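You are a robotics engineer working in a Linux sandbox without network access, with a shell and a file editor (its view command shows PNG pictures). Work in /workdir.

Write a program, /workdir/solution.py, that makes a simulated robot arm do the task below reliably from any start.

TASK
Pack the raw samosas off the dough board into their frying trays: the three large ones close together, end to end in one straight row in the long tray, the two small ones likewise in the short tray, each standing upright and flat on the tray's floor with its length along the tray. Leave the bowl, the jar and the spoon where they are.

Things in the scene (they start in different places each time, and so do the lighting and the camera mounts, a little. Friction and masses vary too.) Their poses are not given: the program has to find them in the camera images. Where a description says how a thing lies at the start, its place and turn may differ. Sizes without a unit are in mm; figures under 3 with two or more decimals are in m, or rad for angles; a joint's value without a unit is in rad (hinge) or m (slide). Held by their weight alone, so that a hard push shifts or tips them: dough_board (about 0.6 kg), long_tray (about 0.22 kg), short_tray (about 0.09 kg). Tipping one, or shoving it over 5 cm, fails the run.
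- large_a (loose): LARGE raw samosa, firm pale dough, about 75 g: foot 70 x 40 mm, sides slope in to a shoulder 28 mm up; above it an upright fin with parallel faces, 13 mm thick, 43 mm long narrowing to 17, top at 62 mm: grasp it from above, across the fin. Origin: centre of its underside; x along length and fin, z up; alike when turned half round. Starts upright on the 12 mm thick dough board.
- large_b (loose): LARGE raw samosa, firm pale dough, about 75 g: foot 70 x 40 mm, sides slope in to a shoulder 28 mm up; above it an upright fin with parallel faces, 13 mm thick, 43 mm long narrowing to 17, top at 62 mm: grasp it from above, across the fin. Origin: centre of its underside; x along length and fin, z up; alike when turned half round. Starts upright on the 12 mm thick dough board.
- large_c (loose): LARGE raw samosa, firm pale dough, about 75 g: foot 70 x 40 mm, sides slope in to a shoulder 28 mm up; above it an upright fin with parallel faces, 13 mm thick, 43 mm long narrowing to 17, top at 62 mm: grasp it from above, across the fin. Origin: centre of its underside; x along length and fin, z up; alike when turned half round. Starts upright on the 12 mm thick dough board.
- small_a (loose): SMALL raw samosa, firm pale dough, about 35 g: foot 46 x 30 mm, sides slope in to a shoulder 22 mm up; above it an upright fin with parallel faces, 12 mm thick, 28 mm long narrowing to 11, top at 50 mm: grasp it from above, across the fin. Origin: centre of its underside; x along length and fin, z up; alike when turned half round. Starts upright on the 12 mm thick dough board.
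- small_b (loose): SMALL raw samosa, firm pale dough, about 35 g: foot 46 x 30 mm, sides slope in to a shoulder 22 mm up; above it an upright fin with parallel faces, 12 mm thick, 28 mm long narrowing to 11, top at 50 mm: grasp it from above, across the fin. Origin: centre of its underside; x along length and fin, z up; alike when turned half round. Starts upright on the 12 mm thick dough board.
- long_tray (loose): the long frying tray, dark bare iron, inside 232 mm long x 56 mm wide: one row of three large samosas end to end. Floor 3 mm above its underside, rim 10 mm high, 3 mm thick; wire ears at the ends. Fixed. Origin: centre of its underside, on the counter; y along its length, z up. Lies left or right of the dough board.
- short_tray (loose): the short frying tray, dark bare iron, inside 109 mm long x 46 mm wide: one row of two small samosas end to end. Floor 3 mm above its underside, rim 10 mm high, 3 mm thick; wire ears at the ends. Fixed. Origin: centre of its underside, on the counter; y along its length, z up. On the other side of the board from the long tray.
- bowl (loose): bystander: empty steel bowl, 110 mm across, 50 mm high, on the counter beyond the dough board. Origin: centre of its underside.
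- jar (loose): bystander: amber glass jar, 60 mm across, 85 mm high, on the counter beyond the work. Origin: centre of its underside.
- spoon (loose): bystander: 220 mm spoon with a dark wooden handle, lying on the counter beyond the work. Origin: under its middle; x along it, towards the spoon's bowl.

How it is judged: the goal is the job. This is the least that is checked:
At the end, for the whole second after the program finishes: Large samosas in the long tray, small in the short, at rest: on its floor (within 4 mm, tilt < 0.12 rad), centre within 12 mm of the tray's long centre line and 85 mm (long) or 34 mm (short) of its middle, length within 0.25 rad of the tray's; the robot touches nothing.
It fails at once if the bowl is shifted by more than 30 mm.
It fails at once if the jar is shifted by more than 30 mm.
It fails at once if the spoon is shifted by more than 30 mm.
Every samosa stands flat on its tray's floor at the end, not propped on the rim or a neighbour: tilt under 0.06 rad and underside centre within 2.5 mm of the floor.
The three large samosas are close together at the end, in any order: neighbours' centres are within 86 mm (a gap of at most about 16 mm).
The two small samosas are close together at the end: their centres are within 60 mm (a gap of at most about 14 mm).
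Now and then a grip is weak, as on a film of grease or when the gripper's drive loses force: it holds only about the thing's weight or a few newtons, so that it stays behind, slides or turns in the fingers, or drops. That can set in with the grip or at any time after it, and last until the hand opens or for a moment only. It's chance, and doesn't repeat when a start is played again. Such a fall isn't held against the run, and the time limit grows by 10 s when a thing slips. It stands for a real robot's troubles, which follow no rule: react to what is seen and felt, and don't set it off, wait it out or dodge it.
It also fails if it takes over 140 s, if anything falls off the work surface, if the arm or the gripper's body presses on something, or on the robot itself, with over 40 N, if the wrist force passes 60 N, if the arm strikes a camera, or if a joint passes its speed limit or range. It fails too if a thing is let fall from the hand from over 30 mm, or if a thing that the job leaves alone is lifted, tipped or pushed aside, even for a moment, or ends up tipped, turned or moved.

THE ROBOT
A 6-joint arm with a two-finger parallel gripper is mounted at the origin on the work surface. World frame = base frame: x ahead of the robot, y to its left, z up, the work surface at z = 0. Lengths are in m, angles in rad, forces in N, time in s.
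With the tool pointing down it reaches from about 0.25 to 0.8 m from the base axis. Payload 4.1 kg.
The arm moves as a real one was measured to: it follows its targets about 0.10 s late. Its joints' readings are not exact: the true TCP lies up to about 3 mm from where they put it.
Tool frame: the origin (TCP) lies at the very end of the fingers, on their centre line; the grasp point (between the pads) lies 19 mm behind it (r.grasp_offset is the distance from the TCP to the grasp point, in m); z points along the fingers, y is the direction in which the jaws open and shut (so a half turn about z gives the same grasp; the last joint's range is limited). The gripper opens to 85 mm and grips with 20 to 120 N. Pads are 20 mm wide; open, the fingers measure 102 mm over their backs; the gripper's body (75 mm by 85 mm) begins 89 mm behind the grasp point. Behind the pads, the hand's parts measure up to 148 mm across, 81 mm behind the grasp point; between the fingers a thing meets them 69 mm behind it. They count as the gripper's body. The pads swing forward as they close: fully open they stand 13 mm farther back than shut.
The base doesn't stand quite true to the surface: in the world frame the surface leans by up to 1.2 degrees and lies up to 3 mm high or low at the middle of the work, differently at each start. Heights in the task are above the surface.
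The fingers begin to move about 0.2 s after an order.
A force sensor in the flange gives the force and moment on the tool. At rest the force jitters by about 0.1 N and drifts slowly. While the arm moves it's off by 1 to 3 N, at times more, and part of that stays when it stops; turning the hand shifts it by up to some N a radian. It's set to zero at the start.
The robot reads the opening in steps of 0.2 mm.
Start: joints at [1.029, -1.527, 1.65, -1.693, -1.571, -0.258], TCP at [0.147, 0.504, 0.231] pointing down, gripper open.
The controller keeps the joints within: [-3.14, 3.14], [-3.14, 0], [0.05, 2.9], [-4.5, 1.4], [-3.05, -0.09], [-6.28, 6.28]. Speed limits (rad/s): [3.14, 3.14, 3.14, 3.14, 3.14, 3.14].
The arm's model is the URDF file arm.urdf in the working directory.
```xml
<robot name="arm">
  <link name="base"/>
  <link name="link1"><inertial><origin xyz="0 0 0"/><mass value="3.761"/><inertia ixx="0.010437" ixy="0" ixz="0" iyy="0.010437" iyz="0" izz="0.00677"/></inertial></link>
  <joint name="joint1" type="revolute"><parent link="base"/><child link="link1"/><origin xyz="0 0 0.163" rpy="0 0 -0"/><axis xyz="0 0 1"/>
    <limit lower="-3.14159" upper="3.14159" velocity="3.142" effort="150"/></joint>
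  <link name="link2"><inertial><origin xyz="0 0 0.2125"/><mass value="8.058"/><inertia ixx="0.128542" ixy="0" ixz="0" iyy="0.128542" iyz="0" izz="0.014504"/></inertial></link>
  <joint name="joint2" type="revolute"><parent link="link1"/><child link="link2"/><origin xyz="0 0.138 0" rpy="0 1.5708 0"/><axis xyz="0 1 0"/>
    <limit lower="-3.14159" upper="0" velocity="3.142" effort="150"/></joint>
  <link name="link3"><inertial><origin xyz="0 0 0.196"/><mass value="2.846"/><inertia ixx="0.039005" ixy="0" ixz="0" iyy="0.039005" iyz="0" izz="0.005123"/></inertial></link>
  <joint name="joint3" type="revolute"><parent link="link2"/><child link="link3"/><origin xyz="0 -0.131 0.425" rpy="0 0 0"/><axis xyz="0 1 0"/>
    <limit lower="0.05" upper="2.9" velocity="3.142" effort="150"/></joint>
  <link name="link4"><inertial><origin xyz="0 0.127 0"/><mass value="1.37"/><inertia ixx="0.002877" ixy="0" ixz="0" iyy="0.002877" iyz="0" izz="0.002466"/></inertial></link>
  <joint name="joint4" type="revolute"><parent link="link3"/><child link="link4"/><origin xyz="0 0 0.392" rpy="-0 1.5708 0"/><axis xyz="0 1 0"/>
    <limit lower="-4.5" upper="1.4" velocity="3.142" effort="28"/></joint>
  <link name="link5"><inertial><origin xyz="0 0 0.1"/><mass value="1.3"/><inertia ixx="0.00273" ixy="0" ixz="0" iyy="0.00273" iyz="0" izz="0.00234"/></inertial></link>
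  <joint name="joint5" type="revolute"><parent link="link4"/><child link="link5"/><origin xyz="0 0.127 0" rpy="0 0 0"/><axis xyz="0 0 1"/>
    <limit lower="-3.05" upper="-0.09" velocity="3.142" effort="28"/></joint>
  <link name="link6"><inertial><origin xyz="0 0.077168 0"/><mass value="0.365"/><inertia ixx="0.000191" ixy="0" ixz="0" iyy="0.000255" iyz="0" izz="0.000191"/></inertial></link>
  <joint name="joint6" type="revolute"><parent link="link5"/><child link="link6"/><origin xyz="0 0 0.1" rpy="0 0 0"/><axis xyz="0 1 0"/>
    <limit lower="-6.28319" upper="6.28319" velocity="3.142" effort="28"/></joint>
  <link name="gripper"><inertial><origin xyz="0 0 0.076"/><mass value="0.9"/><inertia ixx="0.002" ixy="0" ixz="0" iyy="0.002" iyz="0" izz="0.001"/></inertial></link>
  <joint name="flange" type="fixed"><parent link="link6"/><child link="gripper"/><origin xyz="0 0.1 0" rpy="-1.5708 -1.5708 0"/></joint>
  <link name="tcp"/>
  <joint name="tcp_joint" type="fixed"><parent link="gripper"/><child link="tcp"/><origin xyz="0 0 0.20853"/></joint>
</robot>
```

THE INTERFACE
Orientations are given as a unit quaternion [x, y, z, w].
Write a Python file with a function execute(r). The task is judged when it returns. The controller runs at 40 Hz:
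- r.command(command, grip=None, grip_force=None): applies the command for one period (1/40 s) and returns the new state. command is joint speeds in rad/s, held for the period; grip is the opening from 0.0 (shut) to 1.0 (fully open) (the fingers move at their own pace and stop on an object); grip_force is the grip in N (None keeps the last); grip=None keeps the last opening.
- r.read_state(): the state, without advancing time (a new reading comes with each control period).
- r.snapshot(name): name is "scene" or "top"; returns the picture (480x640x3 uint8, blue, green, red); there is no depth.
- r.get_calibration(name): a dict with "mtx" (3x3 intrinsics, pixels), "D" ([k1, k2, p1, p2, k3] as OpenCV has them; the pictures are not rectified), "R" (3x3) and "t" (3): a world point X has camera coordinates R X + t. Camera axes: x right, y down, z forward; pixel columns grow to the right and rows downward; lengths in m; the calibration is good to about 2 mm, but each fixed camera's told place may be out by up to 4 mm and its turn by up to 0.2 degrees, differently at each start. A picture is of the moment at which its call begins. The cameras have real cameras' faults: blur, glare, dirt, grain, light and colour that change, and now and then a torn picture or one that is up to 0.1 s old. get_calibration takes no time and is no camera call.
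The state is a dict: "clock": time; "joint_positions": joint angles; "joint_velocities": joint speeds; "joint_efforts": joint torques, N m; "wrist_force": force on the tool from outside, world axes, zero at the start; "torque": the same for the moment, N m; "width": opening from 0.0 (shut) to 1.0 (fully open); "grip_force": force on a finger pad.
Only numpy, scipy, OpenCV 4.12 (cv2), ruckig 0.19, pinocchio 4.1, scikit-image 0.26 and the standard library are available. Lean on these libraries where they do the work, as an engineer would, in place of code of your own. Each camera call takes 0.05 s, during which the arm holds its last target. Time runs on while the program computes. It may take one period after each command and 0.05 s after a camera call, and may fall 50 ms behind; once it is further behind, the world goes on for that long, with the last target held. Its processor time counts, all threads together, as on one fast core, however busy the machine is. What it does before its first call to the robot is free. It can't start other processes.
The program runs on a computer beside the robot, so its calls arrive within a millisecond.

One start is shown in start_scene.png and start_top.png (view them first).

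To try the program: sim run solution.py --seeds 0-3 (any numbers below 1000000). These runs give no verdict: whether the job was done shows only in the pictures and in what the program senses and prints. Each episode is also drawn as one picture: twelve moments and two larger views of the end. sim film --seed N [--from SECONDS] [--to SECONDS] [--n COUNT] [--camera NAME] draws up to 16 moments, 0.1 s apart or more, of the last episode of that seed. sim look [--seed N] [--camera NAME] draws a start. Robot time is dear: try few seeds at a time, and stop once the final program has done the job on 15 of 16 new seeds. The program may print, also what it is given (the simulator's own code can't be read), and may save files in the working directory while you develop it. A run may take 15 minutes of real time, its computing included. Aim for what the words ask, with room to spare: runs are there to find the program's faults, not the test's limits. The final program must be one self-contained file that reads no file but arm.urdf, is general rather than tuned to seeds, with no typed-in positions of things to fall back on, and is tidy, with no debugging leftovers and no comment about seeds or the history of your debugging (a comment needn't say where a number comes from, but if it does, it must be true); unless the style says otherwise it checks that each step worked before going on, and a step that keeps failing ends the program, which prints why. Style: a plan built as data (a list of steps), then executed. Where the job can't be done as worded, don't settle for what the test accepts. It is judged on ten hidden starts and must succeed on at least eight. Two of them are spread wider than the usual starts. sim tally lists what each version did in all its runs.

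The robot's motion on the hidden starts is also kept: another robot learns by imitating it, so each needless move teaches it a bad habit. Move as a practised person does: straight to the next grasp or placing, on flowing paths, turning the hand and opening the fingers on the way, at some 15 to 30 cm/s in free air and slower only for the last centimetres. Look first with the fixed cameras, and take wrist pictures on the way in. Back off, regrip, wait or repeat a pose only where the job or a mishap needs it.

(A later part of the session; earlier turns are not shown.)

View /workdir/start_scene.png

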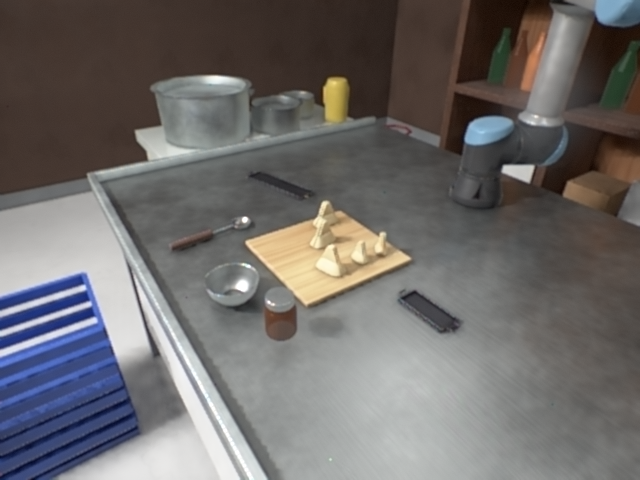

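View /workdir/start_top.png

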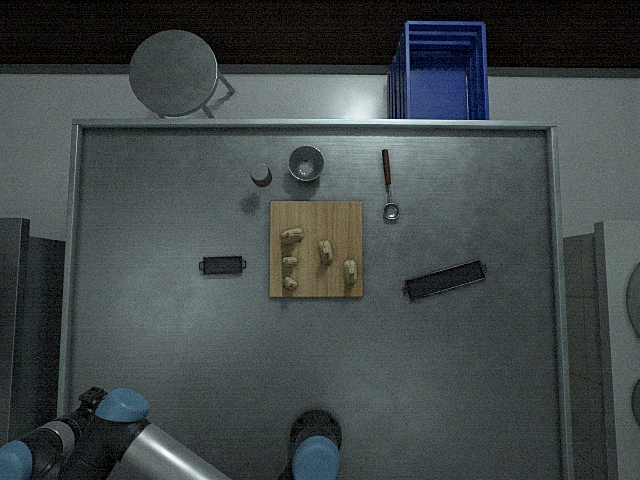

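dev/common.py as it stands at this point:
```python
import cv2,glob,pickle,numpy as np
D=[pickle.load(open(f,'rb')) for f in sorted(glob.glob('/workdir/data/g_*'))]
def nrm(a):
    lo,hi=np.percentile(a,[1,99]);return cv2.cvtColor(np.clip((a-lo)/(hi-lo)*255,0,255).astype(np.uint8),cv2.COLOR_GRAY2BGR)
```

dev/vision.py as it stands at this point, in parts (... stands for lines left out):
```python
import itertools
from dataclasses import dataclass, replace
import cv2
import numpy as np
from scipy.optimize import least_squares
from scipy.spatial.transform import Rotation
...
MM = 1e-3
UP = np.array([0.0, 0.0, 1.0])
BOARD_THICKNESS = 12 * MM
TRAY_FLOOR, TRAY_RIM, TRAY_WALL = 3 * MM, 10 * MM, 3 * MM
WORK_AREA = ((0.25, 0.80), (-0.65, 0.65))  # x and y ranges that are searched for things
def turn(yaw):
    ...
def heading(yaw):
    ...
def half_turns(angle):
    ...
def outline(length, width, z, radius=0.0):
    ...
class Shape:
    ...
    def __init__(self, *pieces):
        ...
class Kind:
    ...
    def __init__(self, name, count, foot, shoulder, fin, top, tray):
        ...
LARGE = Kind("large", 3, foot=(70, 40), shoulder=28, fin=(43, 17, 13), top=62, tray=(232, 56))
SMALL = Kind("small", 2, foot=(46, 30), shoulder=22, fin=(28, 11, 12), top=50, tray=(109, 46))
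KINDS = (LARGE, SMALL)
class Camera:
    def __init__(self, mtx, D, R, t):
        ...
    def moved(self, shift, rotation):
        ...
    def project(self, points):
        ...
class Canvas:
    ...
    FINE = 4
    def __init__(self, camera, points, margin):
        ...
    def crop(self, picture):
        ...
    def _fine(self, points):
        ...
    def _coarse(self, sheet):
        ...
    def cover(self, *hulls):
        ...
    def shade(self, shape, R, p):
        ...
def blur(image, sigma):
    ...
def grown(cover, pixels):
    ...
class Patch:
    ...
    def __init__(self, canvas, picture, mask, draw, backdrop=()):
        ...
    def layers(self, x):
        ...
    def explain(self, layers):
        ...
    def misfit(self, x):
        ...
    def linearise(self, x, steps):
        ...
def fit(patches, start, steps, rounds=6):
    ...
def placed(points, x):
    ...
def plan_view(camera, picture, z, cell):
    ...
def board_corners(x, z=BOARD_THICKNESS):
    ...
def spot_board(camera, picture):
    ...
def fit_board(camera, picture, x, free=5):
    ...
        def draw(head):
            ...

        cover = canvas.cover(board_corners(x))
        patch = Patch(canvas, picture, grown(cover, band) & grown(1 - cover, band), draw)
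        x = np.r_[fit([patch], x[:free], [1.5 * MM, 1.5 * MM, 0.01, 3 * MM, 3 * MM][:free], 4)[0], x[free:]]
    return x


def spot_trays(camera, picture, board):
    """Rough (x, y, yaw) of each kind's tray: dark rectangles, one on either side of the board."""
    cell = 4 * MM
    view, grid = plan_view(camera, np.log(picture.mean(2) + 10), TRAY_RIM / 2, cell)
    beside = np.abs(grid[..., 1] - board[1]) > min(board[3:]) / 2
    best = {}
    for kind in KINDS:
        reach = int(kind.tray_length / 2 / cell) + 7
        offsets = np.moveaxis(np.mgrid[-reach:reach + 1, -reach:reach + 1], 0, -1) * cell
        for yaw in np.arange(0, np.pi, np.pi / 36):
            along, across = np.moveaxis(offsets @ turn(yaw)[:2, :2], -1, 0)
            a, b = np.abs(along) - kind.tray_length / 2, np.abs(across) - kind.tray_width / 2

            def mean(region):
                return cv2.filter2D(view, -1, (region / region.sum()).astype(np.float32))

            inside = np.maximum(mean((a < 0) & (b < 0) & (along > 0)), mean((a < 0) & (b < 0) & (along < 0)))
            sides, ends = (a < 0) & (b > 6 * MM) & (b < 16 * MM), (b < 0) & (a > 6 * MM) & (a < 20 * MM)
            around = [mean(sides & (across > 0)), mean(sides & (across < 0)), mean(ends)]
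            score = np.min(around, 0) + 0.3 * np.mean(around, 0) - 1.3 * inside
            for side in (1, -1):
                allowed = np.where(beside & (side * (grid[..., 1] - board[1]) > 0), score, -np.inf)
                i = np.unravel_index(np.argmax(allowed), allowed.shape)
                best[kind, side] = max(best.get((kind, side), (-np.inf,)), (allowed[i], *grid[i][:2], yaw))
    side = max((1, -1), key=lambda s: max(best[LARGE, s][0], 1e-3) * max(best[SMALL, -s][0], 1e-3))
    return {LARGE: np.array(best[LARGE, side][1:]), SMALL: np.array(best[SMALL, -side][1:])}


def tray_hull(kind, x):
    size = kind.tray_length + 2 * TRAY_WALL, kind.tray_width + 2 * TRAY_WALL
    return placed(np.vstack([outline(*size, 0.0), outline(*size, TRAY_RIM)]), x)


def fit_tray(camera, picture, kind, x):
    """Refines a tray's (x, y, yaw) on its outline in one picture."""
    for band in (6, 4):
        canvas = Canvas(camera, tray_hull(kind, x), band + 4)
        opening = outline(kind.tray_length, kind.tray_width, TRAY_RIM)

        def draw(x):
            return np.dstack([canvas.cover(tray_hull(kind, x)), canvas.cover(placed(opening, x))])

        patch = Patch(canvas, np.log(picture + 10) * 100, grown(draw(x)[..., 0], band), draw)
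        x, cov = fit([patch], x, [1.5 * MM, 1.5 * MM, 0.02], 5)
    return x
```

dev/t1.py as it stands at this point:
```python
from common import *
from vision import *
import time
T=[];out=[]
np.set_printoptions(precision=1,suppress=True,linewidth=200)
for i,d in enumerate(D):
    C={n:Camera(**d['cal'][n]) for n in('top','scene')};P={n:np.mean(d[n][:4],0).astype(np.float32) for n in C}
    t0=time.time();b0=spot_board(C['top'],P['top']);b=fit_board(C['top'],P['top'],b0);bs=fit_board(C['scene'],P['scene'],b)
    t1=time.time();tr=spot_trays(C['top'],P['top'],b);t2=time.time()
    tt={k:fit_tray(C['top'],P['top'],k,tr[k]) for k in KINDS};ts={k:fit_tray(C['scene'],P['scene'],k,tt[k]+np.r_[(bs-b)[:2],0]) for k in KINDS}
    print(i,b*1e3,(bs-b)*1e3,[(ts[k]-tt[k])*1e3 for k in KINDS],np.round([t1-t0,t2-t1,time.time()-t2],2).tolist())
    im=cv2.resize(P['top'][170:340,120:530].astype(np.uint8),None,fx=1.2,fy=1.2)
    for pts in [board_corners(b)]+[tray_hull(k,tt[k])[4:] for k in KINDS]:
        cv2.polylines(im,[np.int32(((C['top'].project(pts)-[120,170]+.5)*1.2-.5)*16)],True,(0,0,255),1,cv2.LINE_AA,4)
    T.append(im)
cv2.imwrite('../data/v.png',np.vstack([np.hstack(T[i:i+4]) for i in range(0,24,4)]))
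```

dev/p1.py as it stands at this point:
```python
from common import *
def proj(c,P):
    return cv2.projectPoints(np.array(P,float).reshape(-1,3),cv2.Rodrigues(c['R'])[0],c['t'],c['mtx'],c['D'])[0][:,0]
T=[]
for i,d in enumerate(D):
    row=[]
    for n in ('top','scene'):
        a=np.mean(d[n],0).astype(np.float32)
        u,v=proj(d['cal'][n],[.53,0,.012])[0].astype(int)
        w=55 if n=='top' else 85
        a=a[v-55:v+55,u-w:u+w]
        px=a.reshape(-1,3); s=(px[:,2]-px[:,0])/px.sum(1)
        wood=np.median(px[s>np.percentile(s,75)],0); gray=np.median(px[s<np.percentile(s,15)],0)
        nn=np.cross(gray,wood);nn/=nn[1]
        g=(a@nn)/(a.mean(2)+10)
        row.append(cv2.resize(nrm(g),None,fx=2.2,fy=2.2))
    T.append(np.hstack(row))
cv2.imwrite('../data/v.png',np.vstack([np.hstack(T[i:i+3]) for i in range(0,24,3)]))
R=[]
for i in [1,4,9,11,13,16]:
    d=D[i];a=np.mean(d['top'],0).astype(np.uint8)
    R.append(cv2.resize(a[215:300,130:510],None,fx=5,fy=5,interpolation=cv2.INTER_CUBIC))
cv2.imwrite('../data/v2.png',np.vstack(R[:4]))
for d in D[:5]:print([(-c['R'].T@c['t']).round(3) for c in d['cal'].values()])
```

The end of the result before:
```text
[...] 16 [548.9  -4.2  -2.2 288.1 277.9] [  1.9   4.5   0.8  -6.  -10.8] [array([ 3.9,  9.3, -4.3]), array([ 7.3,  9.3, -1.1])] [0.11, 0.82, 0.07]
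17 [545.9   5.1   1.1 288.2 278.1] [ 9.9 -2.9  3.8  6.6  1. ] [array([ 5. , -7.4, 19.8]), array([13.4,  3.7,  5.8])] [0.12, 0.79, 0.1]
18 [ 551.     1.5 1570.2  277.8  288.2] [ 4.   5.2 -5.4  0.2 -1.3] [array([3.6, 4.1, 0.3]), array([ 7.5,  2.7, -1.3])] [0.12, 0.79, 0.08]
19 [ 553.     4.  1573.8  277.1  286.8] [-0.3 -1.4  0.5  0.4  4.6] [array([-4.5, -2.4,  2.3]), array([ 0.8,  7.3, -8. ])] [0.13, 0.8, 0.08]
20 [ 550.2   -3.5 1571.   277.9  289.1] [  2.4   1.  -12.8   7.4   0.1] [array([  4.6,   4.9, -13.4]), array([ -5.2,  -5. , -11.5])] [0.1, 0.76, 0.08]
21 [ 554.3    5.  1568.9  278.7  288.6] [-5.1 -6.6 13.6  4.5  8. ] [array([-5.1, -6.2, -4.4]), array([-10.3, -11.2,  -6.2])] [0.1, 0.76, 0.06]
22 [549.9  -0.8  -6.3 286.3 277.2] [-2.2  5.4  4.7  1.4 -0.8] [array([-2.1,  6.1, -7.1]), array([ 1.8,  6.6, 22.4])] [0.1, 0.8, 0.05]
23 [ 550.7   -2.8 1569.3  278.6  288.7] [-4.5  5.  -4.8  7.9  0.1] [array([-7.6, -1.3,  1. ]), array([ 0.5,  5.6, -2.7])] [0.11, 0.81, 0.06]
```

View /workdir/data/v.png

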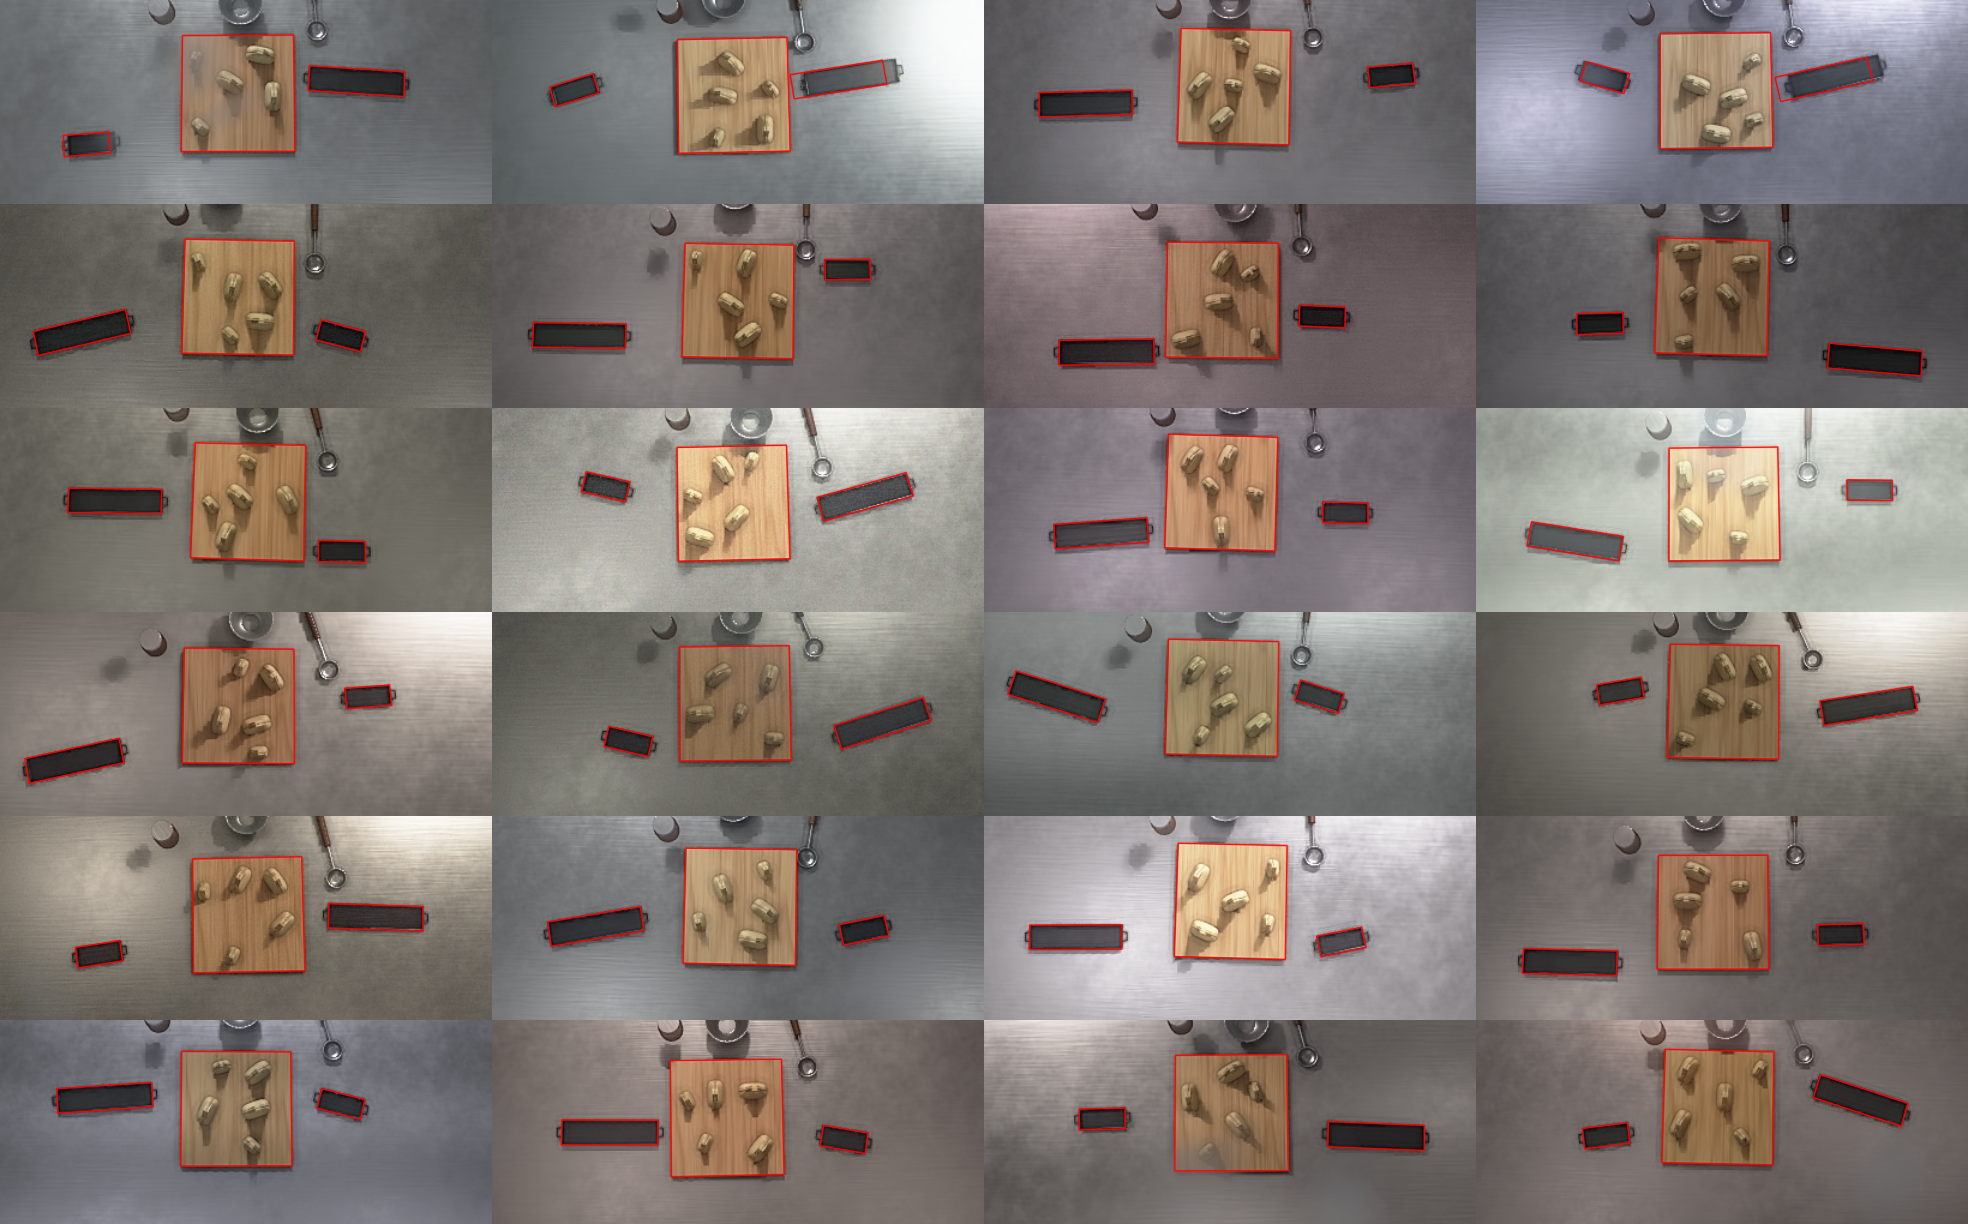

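```bash
cd /workdir/dev; python - <<'E'
s=open('vision.py').read()
s=s[:s.index('def spot_trays')]+'''def spot_trays(camera, picture, board):
    """Rough (x, y, yaw) of each kind's tray: dark rectangles, one on either side of the board."""
    cell = 4 * MM
    view, grid = plan_view(camera, blur(np.log(picture.mean(2) + 10), 0.8), TRAY_RIM / 2, cell)
    slope = np.array(np.gradient(view))
    slope /= np.linalg.norm(slope, axis=0) + 0.04  # faint edges under glare count nearly as much as strong ones
    slope = np.pad(slope, ((0, 0), (40, 40), (40, 40)))
    rows, columns = view.shape
    beside = (grid[..., 1] - board[1]) / (min(board[3:]) / 2)
    best = {}
    for yaw in np.arange(0, np.pi, np.pi / 60):
        axes = turn(yaw)[:2, :2].T.astype(np.float32)
        along, across = np.tensordot(axes, slope, 1)
        for kind in KINDS:
            def edge(layer, a, b):
                spots = np.round(np.column_stack(np.broadcast_arrays(a, b)) @ axes / cell).astype(int) + 40
                return sum(layer[i:i + rows, j:j + columns] for i, j in spots) / len(spots)

            a, b = kind.tray_length / 2 + TRAY_WALL, kind.tray_width / 2 + TRAY_WALL
            run = np.linspace(-0.85, 0.85, 8)
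            edges = [edge(across, a * run, b), -edge(across, a * run, -b),
                     edge(along, a, b * run[[0, 3, 4, 7]]), -edge(along, -a, b * run[[0, 3, 4, 7]])]
            score = np.mean(edges, 0) + np.min(edges, 0)
            for side in (1, -1):
                allowed = np.where(side * beside > 1, score, -np.inf)
                i = np.unravel_index(np.argmax(allowed), allowed.shape)
                best[kind, side] = max(best.get((kind, side), (-np.inf,)), (allowed[i], *grid[i][:2], yaw))
    side = max((1, -1), key=lambda s: best[LARGE, s][0] + best[SMALL, -s][0])
    return {LARGE: np.array(best[LARGE, side][1:]), SMALL: np.array(best[SMALL, -side][1:])}


def tray_hull(kind, x):
    size = kind.tray_length + 2 * TRAY_WALL, kind.tray_width + 2 * TRAY_WALL
    return placed(np.vstack([outline(*size, 0.0), outline(*size, TRAY_RIM)]), x)


def tray_ends(kind, x):
    return placed(np.array([[-kind.tray_length / 2, 0, TRAY_RIM / 2], [kind.tray_length / 2, 0, TRAY_RIM / 2]]), x)


def fit_tray(camera, picture, kind, x):
    """Refines a tray's (x, y, yaw) on its outline in one picture."""
    opening = outline(kind.tray_length - 2 * MM, kind.tray_width - 2 * MM, TRAY_RIM)
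    ears = outline(kind.tray_length + 34 * MM, kind.tray_width / 2, TRAY_RIM)
    for band in (6, 4):
        canvas = Canvas(camera, tray_hull(kind, x), band + 4)
        v, u = np.indices(canvas.size[::-1], np.float32) / canvas.size.max() - 0.5

        def draw(x):
            hull = canvas.cover(tray_hull(kind, x))
            return np.dstack([hull, hull * u, hull * v, canvas.cover(placed(opening, x)),
                              canvas.cover(placed(ears, x)) * (1 - hull)])

        patch = Patch(canvas, picture, grown(draw(x)[..., 0], band), draw)
        x = fit([patch], x, [1.5 * MM, 1.5 * MM, 0.02], 4)[0]
    return x


def align(cameras, marks):
    """Bundle adjustment. marks gives, for each camera, where the same landmarks seem to be if the
    counter is level at z = 0. Gives corrected cameras, the counter's plane and the landmarks."""
    pixels = [camera.project(m) for camera, m in zip(cameras, marks)]
    spread = np.array(([2.3 * MM] * 3 + [0.0016] * 3) * 2 + [1.8 * MM, 0.01, 0.01])
    middle = marks[0].mean(0)

    def unpack(x):
        d = x[:15] * spread
        plane = np.array([d[13], d[14], d[12] - d[13:] @ middle[:2]])
        points = marks[0].copy()
        points[:, :2] += x[15:].reshape(-1, 2) * MM
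        points[:, 2] += points[:, :2] @ plane[:2] + plane[2]
        return [camera.moved(e[:3], e[3:]) for camera, e in zip(cameras, d[:12].reshape(2, 6))], plane, points

    def residuals(x):
        moved, _, points = unpack(x)
        top, scene = [(camera.project(points) - uv).ravel() for camera, uv in zip(moved, pixels)]
        return np.r_[top / 0.15, 2 * np.arcsinh(scene / 0.6), x[:15]]

    solution=least_squares(residuals, np.zeros(15 + 2 * len(marks[0])), method="lm", xtol=1e-3, ftol=1e-4)
    return unpack(solution.x)
'''
open('vision.py','w').write(s)
E
cat > t1.py <<'E'
from common import *
from vision import *
import time
T=[];out=[];S=[]
np.set_printoptions(precision=1,suppress=True,linewidth=200)
def crop(P,C,pts,polys,w,h,f):
    u,v=C.project(pts.mean(0)).astype(int)-[w//2,h//2]
    im=cv2.resize(P[v:v+h,u:u+w].astype(np.uint8),None,fx=f,fy=f,interpolation=cv2.INTER_CUBIC)
    for p in polys:
        for q in ((C.project(p)-[u,v]+.5)*f-.5): cv2.circle(im,tuple(np.int32(q*16)),20,(0,0,255),-1,cv2.LINE_AA,4)
    return im
for i,d in enumerate(D):
    C={n:Camera(**d['cal'][n]) for n in('top','scene')};P={n:np.mean(d[n][:4],0).astype(np.float32) for n in C}
    t0=time.time();b0=spot_board(C['top'],P['top']);b=fit_board(C['top'],P['top'],b0);bs=fit_board(C['scene'],P['scene'],b,3)
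    t1=time.time();tr=spot_trays(C['top'],P['top'],b);t2=time.time()
    tt={k:fit_tray(C['top'],P['top'],k,tr[k]) for k in KINDS};ts={k:fit_tray(C['scene'],P['scene'],k,tt[k]+np.r_[(bs-b)[:2],0]) for k in KINDS}
    t3=time.time()
    marks=[np.vstack([board_corners(bb)]+[tray_ends(k,t[k]) for k in KINDS]) for bb,t in((b,tt),(bs,ts))]
    cams,plane,pts=align(list(C.values()),marks)
    res=cams[1].project(pts)-C['scene'].project(marks[1])
    print(i,pts[:4,:2].mean(0)*1e3,np.r_[plane[:2],plane@[.55,0,1]]*1e3,res.ravel(),np.round([t1-t0,t2-t1,t3-t2,time.time()-t3],2).tolist())
    out.append(pts[:4,:2].mean(0))
    T.append(np.hstack([crop(P['top'],C['top'],tray_hull(k,tt[k]),[tray_hull(k,tt[k])[4:]],w,50,4) for k,w in zip(KINDS,(100,60))]))
    S.append(np.hstack([crop(P['scene'],C['scene'],tray_hull(k,ts[k]),[tray_hull(k,ts[k])[4:]],w,80,3) for k,w in zip(KINDS,(140,76))]))
print(np.std(out,0)*1e3)
cv2.imwrite('../data/v.png',np.vstack([np.hstack(T[i:i+3]) for i in range(0,24,3)]))
cv2.imwrite('../data/v2.png',np.vstack([np.hstack(S[i:i+3]) for i in range(0,24,3)]))
E
OMP_NUM_THREADS=1 python t1.py
```

View /workdir/data/v.png

View /workdir/data/v2.png

```text
0 [547.8  -1.7] [-6.7  8.5  1. ] [-0.  -0.3  0.6  0.2  0.3  0.4 -0.4 -0.2 -0.2  0.1 -0.7 -0.4  0.4  0.  -0.1  0.3] [0.1, 0.08, 0.1, 0.03]
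1 [550.9   5. ] [-3.8  2.5 -1.1] [-0.5 -0.6 -0.6 -0.4 -0.  -0.1  0.1 -0.2  3.8  2.3  5.2  2.5  0.4  0.1  0.   0.3] [0.1, 0.08, 0.17, 0.02]
2 [552.    0.3] [-0.9  3.3 -1. ] [-0.4 -0.2 -0.3  0.4 -0.   0.5  0.1 -0.1  0.4  0.  -0.  -0.   0.7 -0.3 -0.3 -0.2] [0.1, 0.09, 0.14, 0.02]
3 [551.4   2.1] [-6.3 11.3 -0.2] [ 0.1 -0.2  1.   0.1  0.  -0.2 -1.7 -0.6  0.2  0.6  0.4 -0.1 -0.2  0.3 -0.1  0.2] [0.1, 0.08, 0.11, 0.02]
4 [555.5   3.4] [-8.3 14.  -1.5] [ 0.  -0.6  0.7  0.6  0.5  1.  -0.3 -0.4  0.7 -0.2 -0.2  0.5 -0.8  0.  -1.4 -0.4] [0.09, 0.09, 0.16, 0.03]
5 [547.9  -1.2] [-5.9  0.7  0.5] [-2.1  0.7  0.8  1.4  2.4  0.1  0.6 -0.4 -0.3 -0.2 -0.  -0.1 -0.8  0.   0.  -0.2] [0.1, 0.08, 0.14, 0.02]
6 [550.2  -2.4] [-2.2  1.3 -0.1] [ 0.1  0.5  0.7  0.2  0.3 -0.  -0.6  0.1  0.2 -0.1 -0.1 -0.2 -0.3 -0.1 -0.1 -0.2] [0.09, 0.09, 0.11, 0.01]
7 [552.6  -0.7] [ 0.8 -2.9 -0.2] [ 0.1  0.4  0.2  0.   0.1 -0.1 -0.   0.2 -0.4 -0.  -0.  -0.   0.1 -0.3 -0.2 -0.1] [0.1, 0.08, 0.1, 0.01]
8 [549.6  -1. ] [10.3 16.4  0. ] [ 0.8 -1.4  0.3 -0.5 -0.2  1.2  0.1  0.6  0.2  0.5 -0.3  0.1 -0.4 -0.2 -0.4 -0.9] [0.08, 0.08, 0.13, 0.03]
9 [553.7   4.4] [ 5.5  0.5 -0.1] [ 1.3  0.2  0.3 -0.  -0.5  0.4 -0.1  0.5  0.2 -0.5 -0.6 -0.3 -0.1 -0.1 -0.1 -0.1] [0.08, 0.08, 0.11, 0.02]
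10 [551.2   0.1] [-11.9   3.3  -0.8] [-0.3  0.3  1.4 -0.   0.5 -0.1 -2.2  0.   0.4  0.  -0.  -0.1 -0.5  0.1 -0.1 -0.2] [0.09, 0.08, 0.15, 0.02]
11 [546.7  -0.6] [-4.  -6.6 -1.4] [-0.7  0.1 -0.1 -0.2  0.3 -0.2 -0.2  0.   0.4 -0.   0.1 -0.  -0.1  0.1  0.1  0.1] [0.1, 0.08, 0.11, 0.02]
12 [552.    2.1] [ 9.7 -8.4 -0. ] [-0.4 -0.5 -2.1 -0.3 -0.7 -0.1  1.8 -0.1  0.1 -0.   0.   0.2  0.2  0.2  0.4  0.5] [0.09, 0.08, 0.13, 0.02]
13 [550.1   1.1] [-7.7  3.8  0. ] [-0.4  0.5  1.   0.1  0.  -0.2 -2.4  0.1  0.1  0.1 -0.3 -0.2  0.2 -0.1  0.1 -0.2] [0.09, 0.09, 0.09, 0.01]
14 [551.7   3.3] [ 2.3 -0.4 -0.9] [ 1.7 -0.2  0.2 -0.4 -0.4  0.2  0.4  0.3  0.1  0.2 -0.1  0.  -0.2 -0.1 -0.9 -0.1] [0.09, 0.08, 0.12, 0.02]
15 [550.2   2.5] [ 2.1 18.4 -0.6] [-0.3 -0.4  0.4  1.4  0.7  0.6 -0.1 -1.9 -0.5 -0.3 -1.9 -2.1  0.5  0.3 -0.   0.1] [0.09, 0.08, 0.11, 0.02]
16 [550.8  -0.2] [-2.1 -4.3 -1.3] [-0.1  0.  -0.3  0.1 -0.  -0.2  0.2 -0.2  0.3 -0.  -0.2  0.3  0.1 -0.1  0.  -0. ] [0.1, 0.08, 0.09, 0.02]
17 [550.1   2.2] [-3.1  6.6 -0.6] [-0.7 -0.1 -0.2  0.3  0.4  0.6  0.2  0.4  1.  -0.2 -0.  -0.   0.  -0.4 -0.2 -0.6] [0.08, 0.08, 0.12, 0.02]
18 [553.1   3.7] [ 0.6  2.7 -0.7] [-0.1 -0.4 -0.3  0.1 -0.1  0.2  0.3 -0.2  0.1  0.1 -0.1  0.1 -0.   0.1  0.3 -0.2] [0.09, 0.08, 0.11, 0.02]
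19 [554.5   4.3] [-1.6 11.4  0.1] [ 0.7 -0.2  0.7  0.5  0.3  0.6  0.1 -0.2 -0.3  0.3 -0.1 -0.  -0.7 -0.3 -0.9 -0.7] [0.08, 0.08, 0.14, 0.02]
20 [551.2  -3.4] [ 2.2 -9.4 -0.3] [ 0.1 -0.1 -0.2 -0.5  0.2 -0.5  0.9 -0.  -0.1 -0.1 -0.   0.2 -0.4  0.5 -0.2  0.8] [0.09, 0.08, 0.12, 0.02]
21 [551.8   2. ] [-11.8  -2.2   0.5] [ 0.3 -0.   1.6 -0.8  0.8 -0.7 -1.1  0.1 -0.  -0.   0.   0.1 -0.6  0.5 -0.3  0.7] [0.08, 0.08, 0.11, 0.02]
22 [548.5   1.5] [-0.5 -4.9 -0.5] [-0.5  0.4 -0.2  0.8  0.2  0.2  0.2 -0.  -0.2 -0.2 -0.  -0.2  0.5 -0.5 -0.  -0.2] [0.09, 0.08, 0.08, 0.02]
23 [547.8  -1. ] [ 2.9 -7.4 -0.3] [-0.3  0.4 -0.3 -0.1 -0.  -0.3 -0.   0.2  0.2 -0.1 -0.1  0.4  0.7 -0.6 -0.   0. ] [0.09, 0.08, 0.09, 0.02]
[2.1 2.3]
```

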